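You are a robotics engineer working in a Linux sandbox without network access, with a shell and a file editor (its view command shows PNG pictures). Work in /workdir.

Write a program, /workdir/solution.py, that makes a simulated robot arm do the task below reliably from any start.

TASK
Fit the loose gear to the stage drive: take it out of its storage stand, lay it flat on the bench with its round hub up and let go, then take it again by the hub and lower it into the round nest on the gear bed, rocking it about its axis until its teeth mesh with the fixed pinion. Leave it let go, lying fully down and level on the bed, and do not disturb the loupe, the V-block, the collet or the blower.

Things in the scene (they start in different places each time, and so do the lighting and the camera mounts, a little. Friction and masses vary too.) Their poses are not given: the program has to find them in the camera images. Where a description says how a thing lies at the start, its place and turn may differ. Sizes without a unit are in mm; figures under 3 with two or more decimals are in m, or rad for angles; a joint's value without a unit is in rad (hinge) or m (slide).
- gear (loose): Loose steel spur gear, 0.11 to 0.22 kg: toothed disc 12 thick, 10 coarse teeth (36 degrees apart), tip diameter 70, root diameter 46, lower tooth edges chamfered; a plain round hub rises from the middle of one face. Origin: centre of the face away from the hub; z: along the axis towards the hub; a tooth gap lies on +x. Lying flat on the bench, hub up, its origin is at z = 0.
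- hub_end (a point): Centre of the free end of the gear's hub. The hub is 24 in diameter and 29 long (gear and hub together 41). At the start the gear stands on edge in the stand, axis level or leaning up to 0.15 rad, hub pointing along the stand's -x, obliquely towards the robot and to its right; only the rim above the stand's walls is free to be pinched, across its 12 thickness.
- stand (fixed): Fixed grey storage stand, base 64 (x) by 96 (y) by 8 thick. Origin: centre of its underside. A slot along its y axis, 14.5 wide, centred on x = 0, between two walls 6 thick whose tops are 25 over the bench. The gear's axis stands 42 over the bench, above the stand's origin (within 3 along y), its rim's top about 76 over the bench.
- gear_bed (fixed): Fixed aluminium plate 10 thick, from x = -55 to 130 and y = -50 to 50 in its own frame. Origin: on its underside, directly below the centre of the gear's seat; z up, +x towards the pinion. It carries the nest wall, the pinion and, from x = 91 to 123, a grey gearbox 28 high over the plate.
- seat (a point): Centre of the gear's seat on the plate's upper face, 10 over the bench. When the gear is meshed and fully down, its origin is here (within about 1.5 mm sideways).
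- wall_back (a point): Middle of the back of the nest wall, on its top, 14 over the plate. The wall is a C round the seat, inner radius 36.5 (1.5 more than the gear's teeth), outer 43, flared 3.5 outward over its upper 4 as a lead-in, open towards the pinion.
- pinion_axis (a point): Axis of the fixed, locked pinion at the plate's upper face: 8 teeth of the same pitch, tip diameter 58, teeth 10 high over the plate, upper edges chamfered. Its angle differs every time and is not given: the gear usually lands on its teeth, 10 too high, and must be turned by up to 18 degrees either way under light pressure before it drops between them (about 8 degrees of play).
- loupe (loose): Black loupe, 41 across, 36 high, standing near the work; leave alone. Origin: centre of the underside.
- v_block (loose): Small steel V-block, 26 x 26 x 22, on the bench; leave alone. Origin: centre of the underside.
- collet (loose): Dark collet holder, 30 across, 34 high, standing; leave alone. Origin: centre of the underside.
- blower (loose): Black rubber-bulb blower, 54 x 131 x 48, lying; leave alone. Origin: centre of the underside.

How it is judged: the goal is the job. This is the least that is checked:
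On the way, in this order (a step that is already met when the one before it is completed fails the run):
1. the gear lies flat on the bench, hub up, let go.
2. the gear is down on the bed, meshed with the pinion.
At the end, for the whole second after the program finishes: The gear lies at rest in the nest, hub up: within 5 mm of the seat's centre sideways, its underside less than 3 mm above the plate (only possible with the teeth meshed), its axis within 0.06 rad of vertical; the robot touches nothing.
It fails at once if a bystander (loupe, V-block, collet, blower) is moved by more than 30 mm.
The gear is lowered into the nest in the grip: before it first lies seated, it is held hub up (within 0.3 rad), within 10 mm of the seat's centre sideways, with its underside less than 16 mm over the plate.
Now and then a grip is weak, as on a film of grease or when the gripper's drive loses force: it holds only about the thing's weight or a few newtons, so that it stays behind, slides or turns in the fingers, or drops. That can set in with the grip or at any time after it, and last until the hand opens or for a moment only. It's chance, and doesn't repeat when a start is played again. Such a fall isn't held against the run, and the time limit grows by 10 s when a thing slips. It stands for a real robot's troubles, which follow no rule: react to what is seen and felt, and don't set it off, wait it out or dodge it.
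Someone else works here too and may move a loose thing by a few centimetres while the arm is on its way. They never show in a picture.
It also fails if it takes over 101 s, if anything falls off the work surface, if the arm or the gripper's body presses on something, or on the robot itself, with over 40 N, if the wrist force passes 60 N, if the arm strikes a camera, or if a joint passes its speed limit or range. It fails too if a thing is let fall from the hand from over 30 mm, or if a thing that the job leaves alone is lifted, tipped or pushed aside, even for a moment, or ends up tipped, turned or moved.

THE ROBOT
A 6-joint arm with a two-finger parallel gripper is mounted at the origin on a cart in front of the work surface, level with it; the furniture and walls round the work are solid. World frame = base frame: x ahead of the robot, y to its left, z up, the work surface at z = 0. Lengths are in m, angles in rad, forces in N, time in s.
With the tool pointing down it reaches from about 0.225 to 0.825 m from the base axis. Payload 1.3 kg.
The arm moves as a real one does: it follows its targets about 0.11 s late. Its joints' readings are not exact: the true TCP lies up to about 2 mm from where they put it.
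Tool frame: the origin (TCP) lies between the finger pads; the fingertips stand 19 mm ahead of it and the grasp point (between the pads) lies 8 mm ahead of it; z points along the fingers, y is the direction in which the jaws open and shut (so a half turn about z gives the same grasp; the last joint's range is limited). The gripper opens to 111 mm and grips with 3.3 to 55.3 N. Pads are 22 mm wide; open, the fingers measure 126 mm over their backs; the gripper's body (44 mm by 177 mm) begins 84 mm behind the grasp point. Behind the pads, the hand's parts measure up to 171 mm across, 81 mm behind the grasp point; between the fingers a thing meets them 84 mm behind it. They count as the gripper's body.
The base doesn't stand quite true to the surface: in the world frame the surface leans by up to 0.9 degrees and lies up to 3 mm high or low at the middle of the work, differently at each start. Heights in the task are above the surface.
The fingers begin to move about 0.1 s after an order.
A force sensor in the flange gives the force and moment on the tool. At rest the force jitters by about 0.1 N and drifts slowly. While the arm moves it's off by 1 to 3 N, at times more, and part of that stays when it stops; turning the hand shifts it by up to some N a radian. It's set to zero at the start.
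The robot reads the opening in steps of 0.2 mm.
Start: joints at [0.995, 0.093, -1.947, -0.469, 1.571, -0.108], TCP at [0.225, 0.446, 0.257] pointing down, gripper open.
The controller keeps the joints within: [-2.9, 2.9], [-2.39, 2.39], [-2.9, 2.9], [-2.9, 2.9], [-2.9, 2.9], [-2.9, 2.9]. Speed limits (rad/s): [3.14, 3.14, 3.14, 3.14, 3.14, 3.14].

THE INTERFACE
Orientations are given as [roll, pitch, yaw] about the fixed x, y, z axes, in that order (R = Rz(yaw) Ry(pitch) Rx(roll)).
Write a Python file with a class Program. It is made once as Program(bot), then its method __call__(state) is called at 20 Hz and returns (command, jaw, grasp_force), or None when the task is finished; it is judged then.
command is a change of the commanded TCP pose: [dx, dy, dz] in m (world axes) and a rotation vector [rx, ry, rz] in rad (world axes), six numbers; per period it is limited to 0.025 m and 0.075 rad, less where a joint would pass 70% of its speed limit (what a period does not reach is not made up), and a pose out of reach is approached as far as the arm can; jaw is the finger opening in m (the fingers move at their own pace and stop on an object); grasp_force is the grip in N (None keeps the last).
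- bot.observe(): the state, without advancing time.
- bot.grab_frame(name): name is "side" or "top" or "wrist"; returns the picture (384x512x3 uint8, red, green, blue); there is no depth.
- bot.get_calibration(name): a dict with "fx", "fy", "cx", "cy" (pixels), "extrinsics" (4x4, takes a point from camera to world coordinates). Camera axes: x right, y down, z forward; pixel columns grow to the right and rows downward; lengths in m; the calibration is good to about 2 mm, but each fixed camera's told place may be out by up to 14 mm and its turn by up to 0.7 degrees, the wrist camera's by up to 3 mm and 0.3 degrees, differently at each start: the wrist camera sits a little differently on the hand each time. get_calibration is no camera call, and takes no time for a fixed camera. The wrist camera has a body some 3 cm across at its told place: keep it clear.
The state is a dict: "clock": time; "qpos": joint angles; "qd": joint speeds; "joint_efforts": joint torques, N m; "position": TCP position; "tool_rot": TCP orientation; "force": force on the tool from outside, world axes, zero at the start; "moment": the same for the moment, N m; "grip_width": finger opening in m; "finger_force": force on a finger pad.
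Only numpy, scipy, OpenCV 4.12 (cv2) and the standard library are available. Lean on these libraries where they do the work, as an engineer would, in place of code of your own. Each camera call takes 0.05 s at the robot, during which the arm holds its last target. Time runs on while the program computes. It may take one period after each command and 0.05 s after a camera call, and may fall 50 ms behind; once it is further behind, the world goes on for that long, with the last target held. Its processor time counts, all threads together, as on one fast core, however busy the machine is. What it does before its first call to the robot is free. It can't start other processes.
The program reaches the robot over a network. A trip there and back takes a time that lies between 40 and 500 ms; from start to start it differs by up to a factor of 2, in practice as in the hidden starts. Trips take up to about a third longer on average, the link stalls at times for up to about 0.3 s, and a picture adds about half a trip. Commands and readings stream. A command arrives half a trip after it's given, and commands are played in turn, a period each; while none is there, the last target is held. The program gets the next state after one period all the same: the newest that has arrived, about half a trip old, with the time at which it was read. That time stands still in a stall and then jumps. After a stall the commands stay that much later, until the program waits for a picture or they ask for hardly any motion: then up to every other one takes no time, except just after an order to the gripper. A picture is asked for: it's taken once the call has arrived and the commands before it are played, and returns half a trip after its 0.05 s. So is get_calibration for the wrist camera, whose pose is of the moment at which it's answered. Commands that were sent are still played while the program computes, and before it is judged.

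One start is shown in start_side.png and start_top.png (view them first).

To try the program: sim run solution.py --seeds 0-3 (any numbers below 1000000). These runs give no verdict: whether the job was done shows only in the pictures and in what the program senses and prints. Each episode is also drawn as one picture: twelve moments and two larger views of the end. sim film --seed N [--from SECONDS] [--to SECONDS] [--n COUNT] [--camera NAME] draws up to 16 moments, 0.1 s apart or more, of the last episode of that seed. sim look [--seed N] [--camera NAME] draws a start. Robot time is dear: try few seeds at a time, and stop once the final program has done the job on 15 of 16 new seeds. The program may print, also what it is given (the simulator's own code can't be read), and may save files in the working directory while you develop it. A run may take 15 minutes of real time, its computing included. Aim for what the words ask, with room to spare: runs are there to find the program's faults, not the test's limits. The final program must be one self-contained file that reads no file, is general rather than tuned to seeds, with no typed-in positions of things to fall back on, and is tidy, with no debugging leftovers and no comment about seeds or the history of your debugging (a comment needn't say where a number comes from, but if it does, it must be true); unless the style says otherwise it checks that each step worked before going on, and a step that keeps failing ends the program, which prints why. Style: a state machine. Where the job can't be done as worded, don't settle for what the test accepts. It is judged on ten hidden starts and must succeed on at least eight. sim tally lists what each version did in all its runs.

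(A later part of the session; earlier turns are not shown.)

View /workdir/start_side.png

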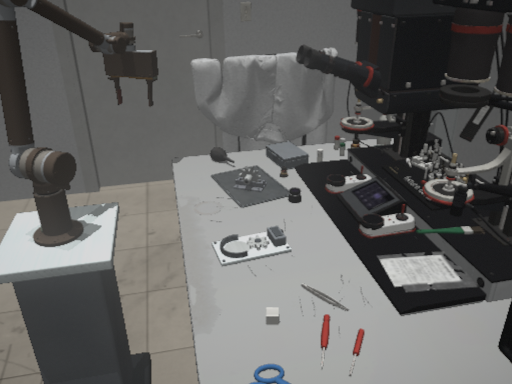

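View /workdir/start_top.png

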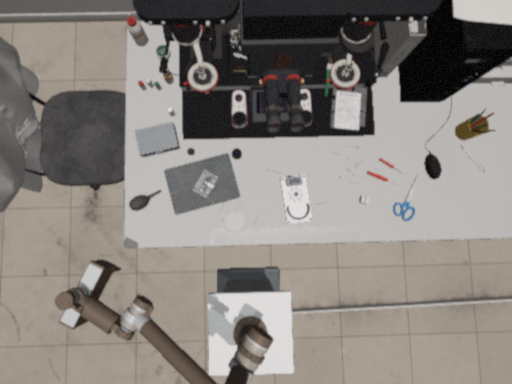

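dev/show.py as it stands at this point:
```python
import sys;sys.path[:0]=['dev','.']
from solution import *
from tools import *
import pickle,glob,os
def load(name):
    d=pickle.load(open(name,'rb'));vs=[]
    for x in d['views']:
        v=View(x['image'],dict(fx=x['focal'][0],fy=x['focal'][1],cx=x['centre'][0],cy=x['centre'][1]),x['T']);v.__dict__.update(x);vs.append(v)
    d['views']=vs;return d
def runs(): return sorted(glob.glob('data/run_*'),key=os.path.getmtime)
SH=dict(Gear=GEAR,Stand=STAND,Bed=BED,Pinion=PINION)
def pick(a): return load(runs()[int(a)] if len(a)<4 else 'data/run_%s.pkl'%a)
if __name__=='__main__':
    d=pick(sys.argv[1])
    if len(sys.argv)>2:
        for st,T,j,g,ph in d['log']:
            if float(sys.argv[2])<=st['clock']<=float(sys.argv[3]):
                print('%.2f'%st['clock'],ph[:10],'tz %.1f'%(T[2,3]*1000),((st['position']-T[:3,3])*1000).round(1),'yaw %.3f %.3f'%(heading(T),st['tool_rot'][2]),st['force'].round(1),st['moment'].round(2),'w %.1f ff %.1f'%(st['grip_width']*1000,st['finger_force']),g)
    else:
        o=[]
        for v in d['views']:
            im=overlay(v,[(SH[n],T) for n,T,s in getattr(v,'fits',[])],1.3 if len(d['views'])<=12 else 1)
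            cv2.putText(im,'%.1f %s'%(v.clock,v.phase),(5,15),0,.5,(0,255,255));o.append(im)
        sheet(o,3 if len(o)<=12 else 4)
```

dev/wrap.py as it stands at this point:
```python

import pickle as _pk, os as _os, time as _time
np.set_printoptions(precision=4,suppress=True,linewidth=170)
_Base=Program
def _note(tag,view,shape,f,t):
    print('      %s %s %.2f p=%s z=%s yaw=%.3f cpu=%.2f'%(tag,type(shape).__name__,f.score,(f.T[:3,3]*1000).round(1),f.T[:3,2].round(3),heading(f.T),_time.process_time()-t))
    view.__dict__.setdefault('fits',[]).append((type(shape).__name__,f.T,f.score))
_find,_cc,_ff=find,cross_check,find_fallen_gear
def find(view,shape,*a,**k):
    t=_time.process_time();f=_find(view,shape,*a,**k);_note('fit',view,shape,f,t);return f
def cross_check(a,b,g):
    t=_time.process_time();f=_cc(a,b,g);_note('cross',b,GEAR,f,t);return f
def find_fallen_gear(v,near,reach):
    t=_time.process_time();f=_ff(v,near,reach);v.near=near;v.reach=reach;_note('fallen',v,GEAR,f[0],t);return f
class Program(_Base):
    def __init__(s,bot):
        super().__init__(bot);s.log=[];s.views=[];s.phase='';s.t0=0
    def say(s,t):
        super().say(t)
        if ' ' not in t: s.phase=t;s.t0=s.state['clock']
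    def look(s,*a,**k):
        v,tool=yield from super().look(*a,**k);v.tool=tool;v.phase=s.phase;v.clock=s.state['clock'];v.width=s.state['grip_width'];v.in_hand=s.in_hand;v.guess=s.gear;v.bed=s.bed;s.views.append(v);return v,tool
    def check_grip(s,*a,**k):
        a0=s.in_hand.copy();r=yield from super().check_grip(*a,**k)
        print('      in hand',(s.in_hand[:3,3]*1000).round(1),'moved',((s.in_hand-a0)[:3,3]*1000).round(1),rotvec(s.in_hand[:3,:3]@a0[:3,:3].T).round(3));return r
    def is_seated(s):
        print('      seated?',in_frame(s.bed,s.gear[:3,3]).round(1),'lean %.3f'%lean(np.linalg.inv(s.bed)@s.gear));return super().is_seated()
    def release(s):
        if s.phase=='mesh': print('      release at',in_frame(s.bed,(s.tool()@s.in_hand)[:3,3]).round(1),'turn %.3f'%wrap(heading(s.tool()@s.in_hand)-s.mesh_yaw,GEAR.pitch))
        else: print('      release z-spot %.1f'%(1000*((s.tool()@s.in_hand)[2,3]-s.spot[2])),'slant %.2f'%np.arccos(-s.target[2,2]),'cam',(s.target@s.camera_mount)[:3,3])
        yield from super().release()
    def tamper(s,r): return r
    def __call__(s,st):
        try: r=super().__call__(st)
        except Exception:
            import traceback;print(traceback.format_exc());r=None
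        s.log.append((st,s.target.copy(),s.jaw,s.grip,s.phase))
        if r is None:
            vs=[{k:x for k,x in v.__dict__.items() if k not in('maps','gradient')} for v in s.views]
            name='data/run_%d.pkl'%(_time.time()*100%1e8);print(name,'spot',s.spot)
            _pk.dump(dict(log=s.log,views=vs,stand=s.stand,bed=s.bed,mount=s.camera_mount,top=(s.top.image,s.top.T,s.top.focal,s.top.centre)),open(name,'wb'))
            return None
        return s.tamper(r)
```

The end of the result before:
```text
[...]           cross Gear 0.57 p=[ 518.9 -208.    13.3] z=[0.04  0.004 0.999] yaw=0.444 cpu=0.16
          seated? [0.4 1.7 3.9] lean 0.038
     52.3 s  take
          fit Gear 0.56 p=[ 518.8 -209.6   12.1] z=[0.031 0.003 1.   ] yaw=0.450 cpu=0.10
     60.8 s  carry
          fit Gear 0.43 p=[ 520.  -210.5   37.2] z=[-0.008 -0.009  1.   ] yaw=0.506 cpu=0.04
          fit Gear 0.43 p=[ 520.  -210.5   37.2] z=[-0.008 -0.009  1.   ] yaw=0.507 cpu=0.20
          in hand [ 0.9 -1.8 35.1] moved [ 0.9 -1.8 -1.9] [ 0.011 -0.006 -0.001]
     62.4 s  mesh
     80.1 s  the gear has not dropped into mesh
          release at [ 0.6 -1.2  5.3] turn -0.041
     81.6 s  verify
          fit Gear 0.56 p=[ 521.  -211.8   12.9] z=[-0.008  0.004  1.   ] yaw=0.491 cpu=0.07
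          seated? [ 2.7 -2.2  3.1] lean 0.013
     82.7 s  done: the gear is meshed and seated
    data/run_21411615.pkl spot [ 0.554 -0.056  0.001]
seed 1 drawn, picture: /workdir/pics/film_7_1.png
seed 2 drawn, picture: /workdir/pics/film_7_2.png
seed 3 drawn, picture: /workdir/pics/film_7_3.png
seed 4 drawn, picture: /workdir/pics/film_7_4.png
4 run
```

```bash
cd /workdir; python3 dev/show.py 21411615 39 43 | awk 'NR%2'; python3 dev/show.py 21411615 64 81 | awk 'NR%6==0'; python3 dev/show.py 21411615; sed -i "s/_time.time()\*100%1e8/(_time.time()*100%1e8*10+_os.getpid()%10)/" dev/wrap.py
```

View /workdir/data/m.png

```text
39.03 mesh tz 64.8 [-0.3  0.3 -0.2] yaw -1.584 -1.584 [ 4.5  5.  -2. ] [ 0.14 -0.11 -0.08] w 23.2 ff 50.0 50.0
39.14 mesh tz 64.8 [-0.1  0.1  0. ] yaw -1.584 -1.584 [ 4.9  5.2 -1.8] [ 0.16 -0.13 -0.07] w 23.2 ff 50.0 50.0
39.23 mesh tz 64.8 [-0.1  0.1  0. ] yaw -1.584 -1.584 [ 4.9  5.1 -1.6] [ 0.15 -0.13 -0.08] w 23.2 ff 50.0 50.0
39.31 mesh tz 64.0 [-0.1  0.1  0.8] yaw -1.569 -1.584 [ 4.8  5.2 -1.9] [ 0.16 -0.11 -0.08] w 23.2 ff 50.0 50.0
39.43 mesh tz 63.2 [-0.1  0.1  1.7] yaw -1.554 -1.584 [ 4.8  5.  -1.7] [ 0.15 -0.14 -0.07] w 23.2 ff 50.0 50.0
39.55 mesh tz 62.4 [-0.1  0.1  2.5] yaw -1.556 -1.584 [ 4.8  5.1 -1.8] [ 0.15 -0.13 -0.08] w 23.2 ff 50.0 50.0
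39.62 mesh tz 61.6 [-0.1  0.1  3.2] yaw -1.571 -1.583 [ 5.1  5.4 -2.1] [ 0.15 -0.12 -0.09] w 23.2 ff 50.0 50.0
39.74 mesh tz 60.9 [ 0.1 -0.1  3.4] yaw -1.586 -1.569 [ 4.5  5.1 -2.2] [ 0.14 -0.11 -0.08] w 23.2 ff 50.0 50.0
39.83 mesh tz 60.1 [-0.2  0.2  3. ] yaw -1.601 -1.556 [ 4.5  5.6 -1.8] [ 0.16 -0.11 -0.07] w 23.2 ff 50.0 50.0
39.92 mesh tz 59.3 [-0.2  0.1  3.1] yaw -1.616 -1.557 [ 4.4  5.1 -1.9] [ 0.14 -0.11 -0.07] w 23.2 ff 50.0 50.0
40.04 mesh tz 58.5 [-0.2  0.1  3. ] yaw -1.619 -1.571 [ 4.5  5.3 -1.8] [ 0.14 -0.13 -0.07] w 23.2 ff 50.0 50.0
40.13 mesh tz 57.7 [-0.1  0.1  3.4] yaw -1.619 -1.583 [ 4.7  5.  -2.1] [ 0.15 -0.13 -0.07] w 23.2 ff 50.0 50.0
40.19 mesh tz 57.2 [-0.2  0.   3.5] yaw -1.619 -1.589 [ 4.5  5.  -2.2] [ 0.15 -0.11 -0.07] w 23.2 ff 50.0 50.0
40.33 mesh tz 56.8 [-0.1 -0.   3.1] yaw -1.619 -1.606 [ 4.8  4.7 -1.6] [ 0.15 -0.14 -0.08] w 23.2 ff 50.0 50.0
40.40 mesh tz 56.0 [-0.2 -0.   3.3] yaw -1.619 -1.614 [ 4.9  5.2 -2.2] [ 0.16 -0.09 -0.08] w 23.2 ff 50.0 50.0
40.50 mesh tz 55.2 [-0.2 -0.   3.4] yaw -1.619 -1.618 [ 4.7  4.4 -2. ] [ 0.15 -0.1  -0.07] w 23.2 ff 50.0 50.0
40.64 mesh tz 54.4 [-0.2 -0.   3.2] yaw -1.619 -1.619 [ 4.9  5.1 -1.9] [ 0.13 -0.14 -0.08] w 23.2 ff 50.0 50.0
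40.74 mesh tz 53.6 [-0.2 -0.1  3.5] yaw -1.619 -1.619 [ 4.7  4.8 -1.9] [ 0.15 -0.13 -0.09] w 23.2 ff 50.0 50.0
40.81 mesh tz 53.0 [-0.2 -0.1  3.5] yaw -1.619 -1.619 [ 4.6  4.9 -2. ] [ 0.13 -0.13 -0.07] w 23.2 ff 50.0 50.0
40.94 mesh tz 52.2 [-0.2 -0.1  3.3] yaw -1.619 -1.619 [ 5.   5.  -1.8] [ 0.15 -0.13 -0.07] w 23.2 ff 50.0 50.0
41.01 mesh tz 51.5 [-0.2 -0.1  3.5] yaw -1.619 -1.619 [ 4.9  4.9 -1.8] [ 0.15 -0.14 -0.08] w 23.2 ff 50.0 50.0
41.11 mesh tz 50.7 [-0.2 -0.1  3.5] yaw -1.619 -1.619 [ 4.6  5.1 -2. ] [ 0.14 -0.12 -0.08] w 23.2 ff 50.0 50.0
41.22 mesh tz 49.9 [-0.2 -0.1  3.5] yaw -1.619 -1.619 [ 4.7  4.7 -2.1] [ 0.14 -0.13 -0.08] w 23.2 ff 50.0 50.0
41.34 mesh tz 49.1 [-0.2 -0.1  3.5] yaw -1.619 -1.619 [ 4.9  4.9 -1.9] [ 0.13 -0.12 -0.08] w 23.2 ff 50.0 50.0
41.43 mesh tz 48.4 [-0.2 -0.1  3.5] yaw -1.619 -1.619 [ 4.7  4.8 -1.9] [ 0.15 -0.13 -0.07] w 23.2 ff 50.0 50.0
41.49 mesh tz 47.9 [-0.2 -0.1  3.5] yaw -1.619 -1.619 [ 5.1  4.7 -2.3] [ 0.13 -0.13 -0.07] w 23.2 ff 50.0 50.0
41.62 mesh tz 47.6 [ 0.2 -0.4  3.5] yaw -1.619 -1.619 [4.5 5.1 0.1] [ 0.18  0.01 -0.08] w 23.2 ff 50.0 50.0
41.72 mesh tz 49.4 [ 0.6 -0.7  1.6] yaw -1.604 -1.619 [3.9 5.3 2.2] [ 0.21  0.19 -0.07] w 23.0 ff 50.0 50.0
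41.82 mesh tz 49.4 [ 1.2 -0.8  1.6] yaw -1.589 -1.619 [3.8 5.6 4.7] [ 0.25  0.36 -0.1 ] w 23.0 ff 50.0 50.0
41.92 mesh tz 49.3 [ 1.5 -1.   1.6] yaw -1.604 -1.619 [3.  5.5 7. ] [ 0.28  0.48 -0.1 ] w 23.0 ff 50.0 50.0
42.00 mesh tz 49.3 [ 1.8 -1.2  1.6] yaw -1.619 -1.619 [2.9 5.5 8.3] [ 0.32  0.56 -0.1 ] w 23.0 ff 50.0 50.0
42.15 mesh tz 49.3 [ 1.8 -1.2  1.6] yaw -1.634 -1.619 [2.8 5.7 7.7] [ 0.3   0.54 -0.1 ] w 23.0 ff 50.0 50.0
42.25 mesh tz 49.3 [ 1.9 -1.1  1.6] yaw -1.649 -1.612 [3.5 5.8 7.8] [ 0.31  0.46 -0.1 ] w 23.0 ff 50.0 50.0
42.35 mesh tz 49.4 [ 1.9 -1.2  1.6] yaw -1.634 -1.616 [3.4 5.6 7.6] [ 0.27  0.41 -0.07] w 23.0 ff 50.0 50.0
42.42 mesh tz 49.4 [ 1.9 -1.2  1.6] yaw -1.619 -1.617 [3.4 5.5 7.5] [ 0.27  0.38 -0.07] w 23.0 ff 50.0 50.0
42.48 mesh tz 49.9 [ 1.9 -1.2  1. ] yaw -1.619 -1.619 [3.6 5.4 7.2] [ 0.19  0.33 -0.07] w 23.0 ff 50.0 50.0
42.63 mesh tz 50.8 [ 1.9 -1.3  0.2] yaw -1.619 -1.638 [4.1 4.6 6.8] [0.12 0.28 0.04] w 23.0 ff 50.0 50.0
42.73 mesh tz 51.0 [ 1.9 -1.3 -0. ] yaw -1.619 -1.638 [4.  4.9 7.2] [0.15 0.3  0.  ] w 23.0 ff 50.0 8.0
42.76 mesh tz 51.0 [ 1.9 -1.3 -0. ] yaw -1.619 -1.636 [4.3 4.8 6.8] [ 0.14  0.29 -0.05] w 23.0 ff 50.0 8.0
42.94 mesh tz 51.0 [ 2.  -1.3 -0. ] yaw -1.619 -1.632 [4.7 4.8 6.8] [ 0.14  0.19 -0.09] w 23.0 ff 50.0 8.0
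64.23 mesh tz 57.0 [ 0.1 -0.   3.5] yaw -1.603 -1.551 [ 4.5  4.9 -2.2] [ 0.14 -0.14 -0.07] w 23.2 ff 49.9 50.0
64.57 mesh tz 54.8 [-0.  -0.3  3.2] yaw -1.613 -1.583 [ 5.4  4.7 -1.5] [ 0.07 -0.16 -0.07] w 23.2 ff 49.9 50.0
64.89 mesh tz 52.5 [-0.1 -0.6  3.5] yaw -1.613 -1.612 [ 5.6  3.8 -1.8] [-0.08 -0.28 -0.08] w 23.2 ff 49.9 50.0
65.15 mesh tz 50.5 [-0.  -0.6  3.5] yaw -1.613 -1.613 [ 5.8  3.3 -1.6] [-0.19 -0.31 -0.08] w 23.2 ff 49.9 50.0
65.47 mesh tz 48.6 [ 0.  -0.6  3.3] yaw -1.613 -1.613 [ 5.8  3.1 -1.5] [-0.28 -0.37 -0.07] w 23.2 ff 49.9 50.0
65.77 mesh tz 46.7 [-0.1 -0.6  3.5] yaw -1.613 -1.613 [ 6.   2.5 -1.2] [-0.37 -0.43 -0.07] w 23.2 ff 49.9 50.0
66.08 mesh tz 47.7 [ 0.6 -0.4  1.6] yaw -1.583 -1.602 [3.3 4.7 6.8] [ 0.1   0.52 -0.08] w 23.2 ff 49.8 50.0
66.34 mesh tz 47.7 [ 1.5 -0.4  1.6] yaw -1.538 -1.600 [2.4 4.9 9.3] [ 0.13  0.69 -0.09] w 23.2 ff 49.8 50.0
66.67 mesh tz 47.7 [ 1.6 -0.6  1.6] yaw -1.493 -1.572 [3.6 4.1 7.5] [-0.07  0.39 -0.23] w 23.2 ff 49.8 50.0
66.99 mesh tz 47.7 [ 1.2 -1.5  1.6] yaw -1.448 -1.526 [3.6 2.3 6.8] [-0.38  0.33 -0.27] w 23.2 ff 49.8 50.0
67.28 mesh tz 47.7 [ 0.8 -2.4  1.6] yaw -1.450 -1.484 [3.5 1.3 5.8] [-0.58  0.32 -0.29] w 23.2 ff 49.8 50.0
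67.59 mesh tz 47.7 [ 0.5 -3.   1.6] yaw -1.495 -1.449 [3.1 1.1 5.5] [-0.66  0.33 -0.51] w 23.2 ff 49.8 50.0
67.88 mesh tz 47.7 [ 0.5 -2.9  1.6] yaw -1.540 -1.473 [2.9 1.2 6.3] [-0.58  0.48 -0.12] w 23.2 ff 49.8 50.0
68.17 mesh tz 47.7 [ 0.6 -2.5  1.6] yaw -1.585 -1.499 [2.4 2.1 6.7] [-0.4   0.56 -0.06] w 23.2 ff 49.8 50.0
68.47 mesh tz 47.7 [ 1.  -1.7  1.6] yaw -1.630 -1.544 [3.5 3.1 7.2] [-0.21  0.4  -0.03] w 23.2 ff 49.8 50.0
68.79 mesh tz 47.8 [ 1.4 -1.2  1.6] yaw -1.675 -1.591 [4.4 3.4 7.1] [-0.18  0.25 -0.01] w 23.2 ff 49.8 50.0
69.09 mesh tz 47.8 [ 1.4 -1.2  1.6] yaw -1.720 -1.636 [4.4 3.2 6.8] [-0.17  0.24 -0.02] w 23.2 ff 49.8 50.0
69.39 mesh tz 47.8 [ 1.4 -1.1  1.6] yaw -1.690 -1.681 [4.7 3.1 7.3] [-0.18  0.21 -0.01] w 23.2 ff 49.8 50.0
69.67 mesh tz 47.7 [ 1.5 -0.5  1.6] yaw -1.645 -1.701 [4.  3.5 8.8] [-0.    0.37  0.02] w 23.2 ff 49.8 50.0
69.97 mesh tz 47.8 [ 1.7 -0.4  1.6] yaw -1.600 -1.678 [5.2 3.4 7.7] [-0.09  0.16 -0.17] w 23.2 ff 49.8 50.0
70.28 mesh tz 47.8 [ 1.8 -0.4  1.6] yaw -1.555 -1.631 [5.1 2.8 7. ] [-0.14  0.04 -0.18] w 23.2 ff 49.8 50.0
70.42 mesh tz 47.8 [ 1.8 -0.4  1.6] yaw -1.510 -1.611 [5.3 3.3 6.9] [-0.14  0.05 -0.17] w 23.2 ff 49.8 50.0
70.88 mesh tz 47.7 [ 1.5 -0.9  1.6] yaw -1.465 -1.555 [3.8 3.2 7.4] [-0.25  0.31 -0.25] w 23.2 ff 49.8 50.0
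71.12 mesh tz 47.7 [ 1.1 -1.5  1.6] yaw -1.420 -1.521 [3.3 2.4 7.4] [-0.38  0.34 -0.27] w 23.2 ff 49.8 50.0
71.49 mesh tz 47.7 [ 0.7 -2.6  1.6] yaw -1.375 -1.467 [3.5 1.4 6. ] [-0.63  0.32 -0.31] w 23.2 ff 49.8 50.0
71.76 mesh tz 47.7 [ 0.7 -2.8  1.6] yaw -1.330 -1.437 [2.8 1.6 5.5] [-0.67  0.32 -0.73] w 23.2 ff 49.8 50.0
72.04 mesh tz 47.7 [ 0.7 -2.9  1.6] yaw -1.285 -1.409 [3.4 1.3 4.9] [-0.68  0.25 -1.32] w 23.2 ff 49.8 50.0
72.39 mesh tz 47.6 [ 0.7 -1.9  1.6] yaw -1.240 -1.333 [2.8 1.7 7.4] [-0.52  0.33 -0.86] w 23.2 ff 49.9 50.0
72.62 mesh tz 47.6 [ 0.7 -1.6  1.6] yaw -1.215 -1.302 [2.8 2.3 7.8] [-0.54  0.48 -1.  ] w 23.2 ff 50.0 50.0
72.98 mesh tz 47.5 [ 0.5 -1.1  1.6] yaw -1.260 -1.247 [ 0.8  3.3 10.5] [-0.21  0.8  -1.04] w 23.2 ff 50.0 50.0
73.25 mesh tz 47.5 [ 0.4 -0.9  1.6] yaw -1.305 -1.225 [-0.5  4.5 11.7] [-0.04  1.03 -0.84] w 23.2 ff 50.0 50.0
73.56 mesh tz 47.5 [ 0.5 -0.9  1.6] yaw -1.350 -1.256 [ 0.7  3.6 10.7] [-0.12  0.8  -0.23] w 23.2 ff 50.0 50.0
73.88 mesh tz 47.6 [ 0.7 -0.8  1.6] yaw -1.395 -1.286 [ 1.5  3.3 10.3] [-0.2   0.6  -0.04] w 23.0 ff 50.0 50.0
74.17 mesh tz 47.6 [ 1.  -0.5  1.6] yaw -1.440 -1.329 [2.6 3.5 9.5] [-0.2   0.38 -0.01] w 23.0 ff 50.0 50.0
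74.45 mesh tz 47.6 [ 1.1 -0.4  1.6] yaw -1.485 -1.370 [3.2 3.1 9.1] [-0.2   0.34 -0.01] w 23.0 ff 50.0 50.0
74.80 mesh tz 47.7 [ 1.2 -0.3  1.6] yaw -1.530 -1.423 [3.5 3.2 9.4] [-0.18  0.31 -0.01] w 23.0 ff 50.0 50.0
75.09 mesh tz 47.6 [1.2 0.3 1.6] yaw -1.575 -1.464 [ 2.8  4.5 11. ] [0.03 0.51 0.06] w 23.0 ff 50.0 50.0
75.39 mesh tz 47.6 [1.4 1.4 1.6] yaw -1.620 -1.498 [ 1.6  5.1 12.9] [0.24 0.79 0.11] w 23.2 ff 50.0 50.0
75.62 mesh tz 47.6 [1.5 1.9 1.6] yaw -1.665 -1.524 [ 1.5  5.9 13.9] [0.29 0.9  0.4 ] w 23.2 ff 50.0 50.0
75.97 mesh tz 47.5 [0.9 2.1 1.6] yaw -1.710 -1.562 [-2.9  6.3 18.2] [0.43 1.73 0.99] w 23.2 ff 50.0 50.0
76.28 mesh tz 47.5 [0.8 1.4 1.6] yaw -1.755 -1.615 [-0.9  5.  16.3] [0.22 1.35 0.8 ] w 23.2 ff 50.0 50.0
76.58 mesh tz 47.5 [0.7 1.  1.6] yaw -1.800 -1.653 [-0.2  4.2 16. ] [-0.    1.2   1.07] w 23.2 ff 50.0 50.0
76.85 mesh tz 47.5 [0.6 0.7 1.6] yaw -1.845 -1.689 [ 0.3  3.7 14.6] [-0.14  1.02  1.25] w 23.2 ff 50.0 50.0
77.18 mesh tz 47.5 [0.5 0.7 1.6] yaw -1.890 -1.745 [ 1.7  2.5 13.7] [-0.37  0.72  1.  ] w 23.2 ff 50.0 50.0
77.49 mesh tz 47.5 [0.5 1.  1.6] yaw -1.935 -1.785 [ 1.5  2.8 14.4] [-0.23  0.72  1.24] w 23.2 ff 50.0 50.0
77.75 mesh tz 47.5 [0.6 1.  1.6] yaw -1.918 -1.835 [ 1.6  3.5 14.8] [-0.09  0.72  0.83] w 23.2 ff 50.0 50.0
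78.08 mesh tz 47.4 [0.8 1.4 1.6] yaw -1.873 -1.876 [ 1.9  3.1 14. ] [-0.13  0.64  1.16] w 23.2 ff 50.0 50.0
78.40 mesh tz 47.4 [0.8 1.1 1.6] yaw -1.828 -1.881 [ 2.7  3.  12.8] [-0.2   0.51  0.37] w 23.2 ff 50.0 50.0
78.69 mesh tz 47.4 [0.9 1.  1.6] yaw -1.783 -1.851 [ 3.7  2.1 12. ] [-0.28  0.29 -0.07] w 23.2 ff 50.0 50.0
78.99 mesh tz 47.4 [1.2 1.  1.6] yaw -1.738 -1.820 [ 5.4  1.9 10.2] [-0.42  0.01 -0.14] w 23.2 ff 50.0 50.0
79.28 mesh tz 47.5 [1.3 1.  1.6] yaw -1.693 -1.776 [ 5.7  1.7 10. ] [-0.44 -0.07 -0.16] w 23.2 ff 50.0 50.0
79.51 mesh tz 47.4 [1.3 1.  1.6] yaw -1.648 -1.743 [5.4 1.9 9.8] [-0.44 -0.07 -0.15] w 23.2 ff 50.0 50.0
79.89 mesh tz 47.4 [1.2 0.8 1.6] yaw -1.603 -1.688 [ 3.9  1.6 10.4] [-0.43  0.15 -0.28] w 23.2 ff 50.0 50.0
80.15 mesh tz 48.1 [ 0.8 -0.1  0.9] yaw -1.578 -1.650 [3.3 1.6 9.7] [-0.61  0.14 -0.29] w 23.2 ff 50.0 50.0
80.48 mesh tz 49.3 [ 0.4 -1.3 -0.3] yaw -1.578 -1.602 [ 3.4 -0.7  7.8] [-0.91  0.04 -0.3 ] w 23.0 ff 50.0 8.0
80.79 mesh tz 49.3 [ 0.4 -1.6 -0.2] yaw -1.578 -1.581 [ 3.5 -1.1  7.4] [-0.98 -0.02 -0.55] w 23.0 ff 50.0 8.0
```

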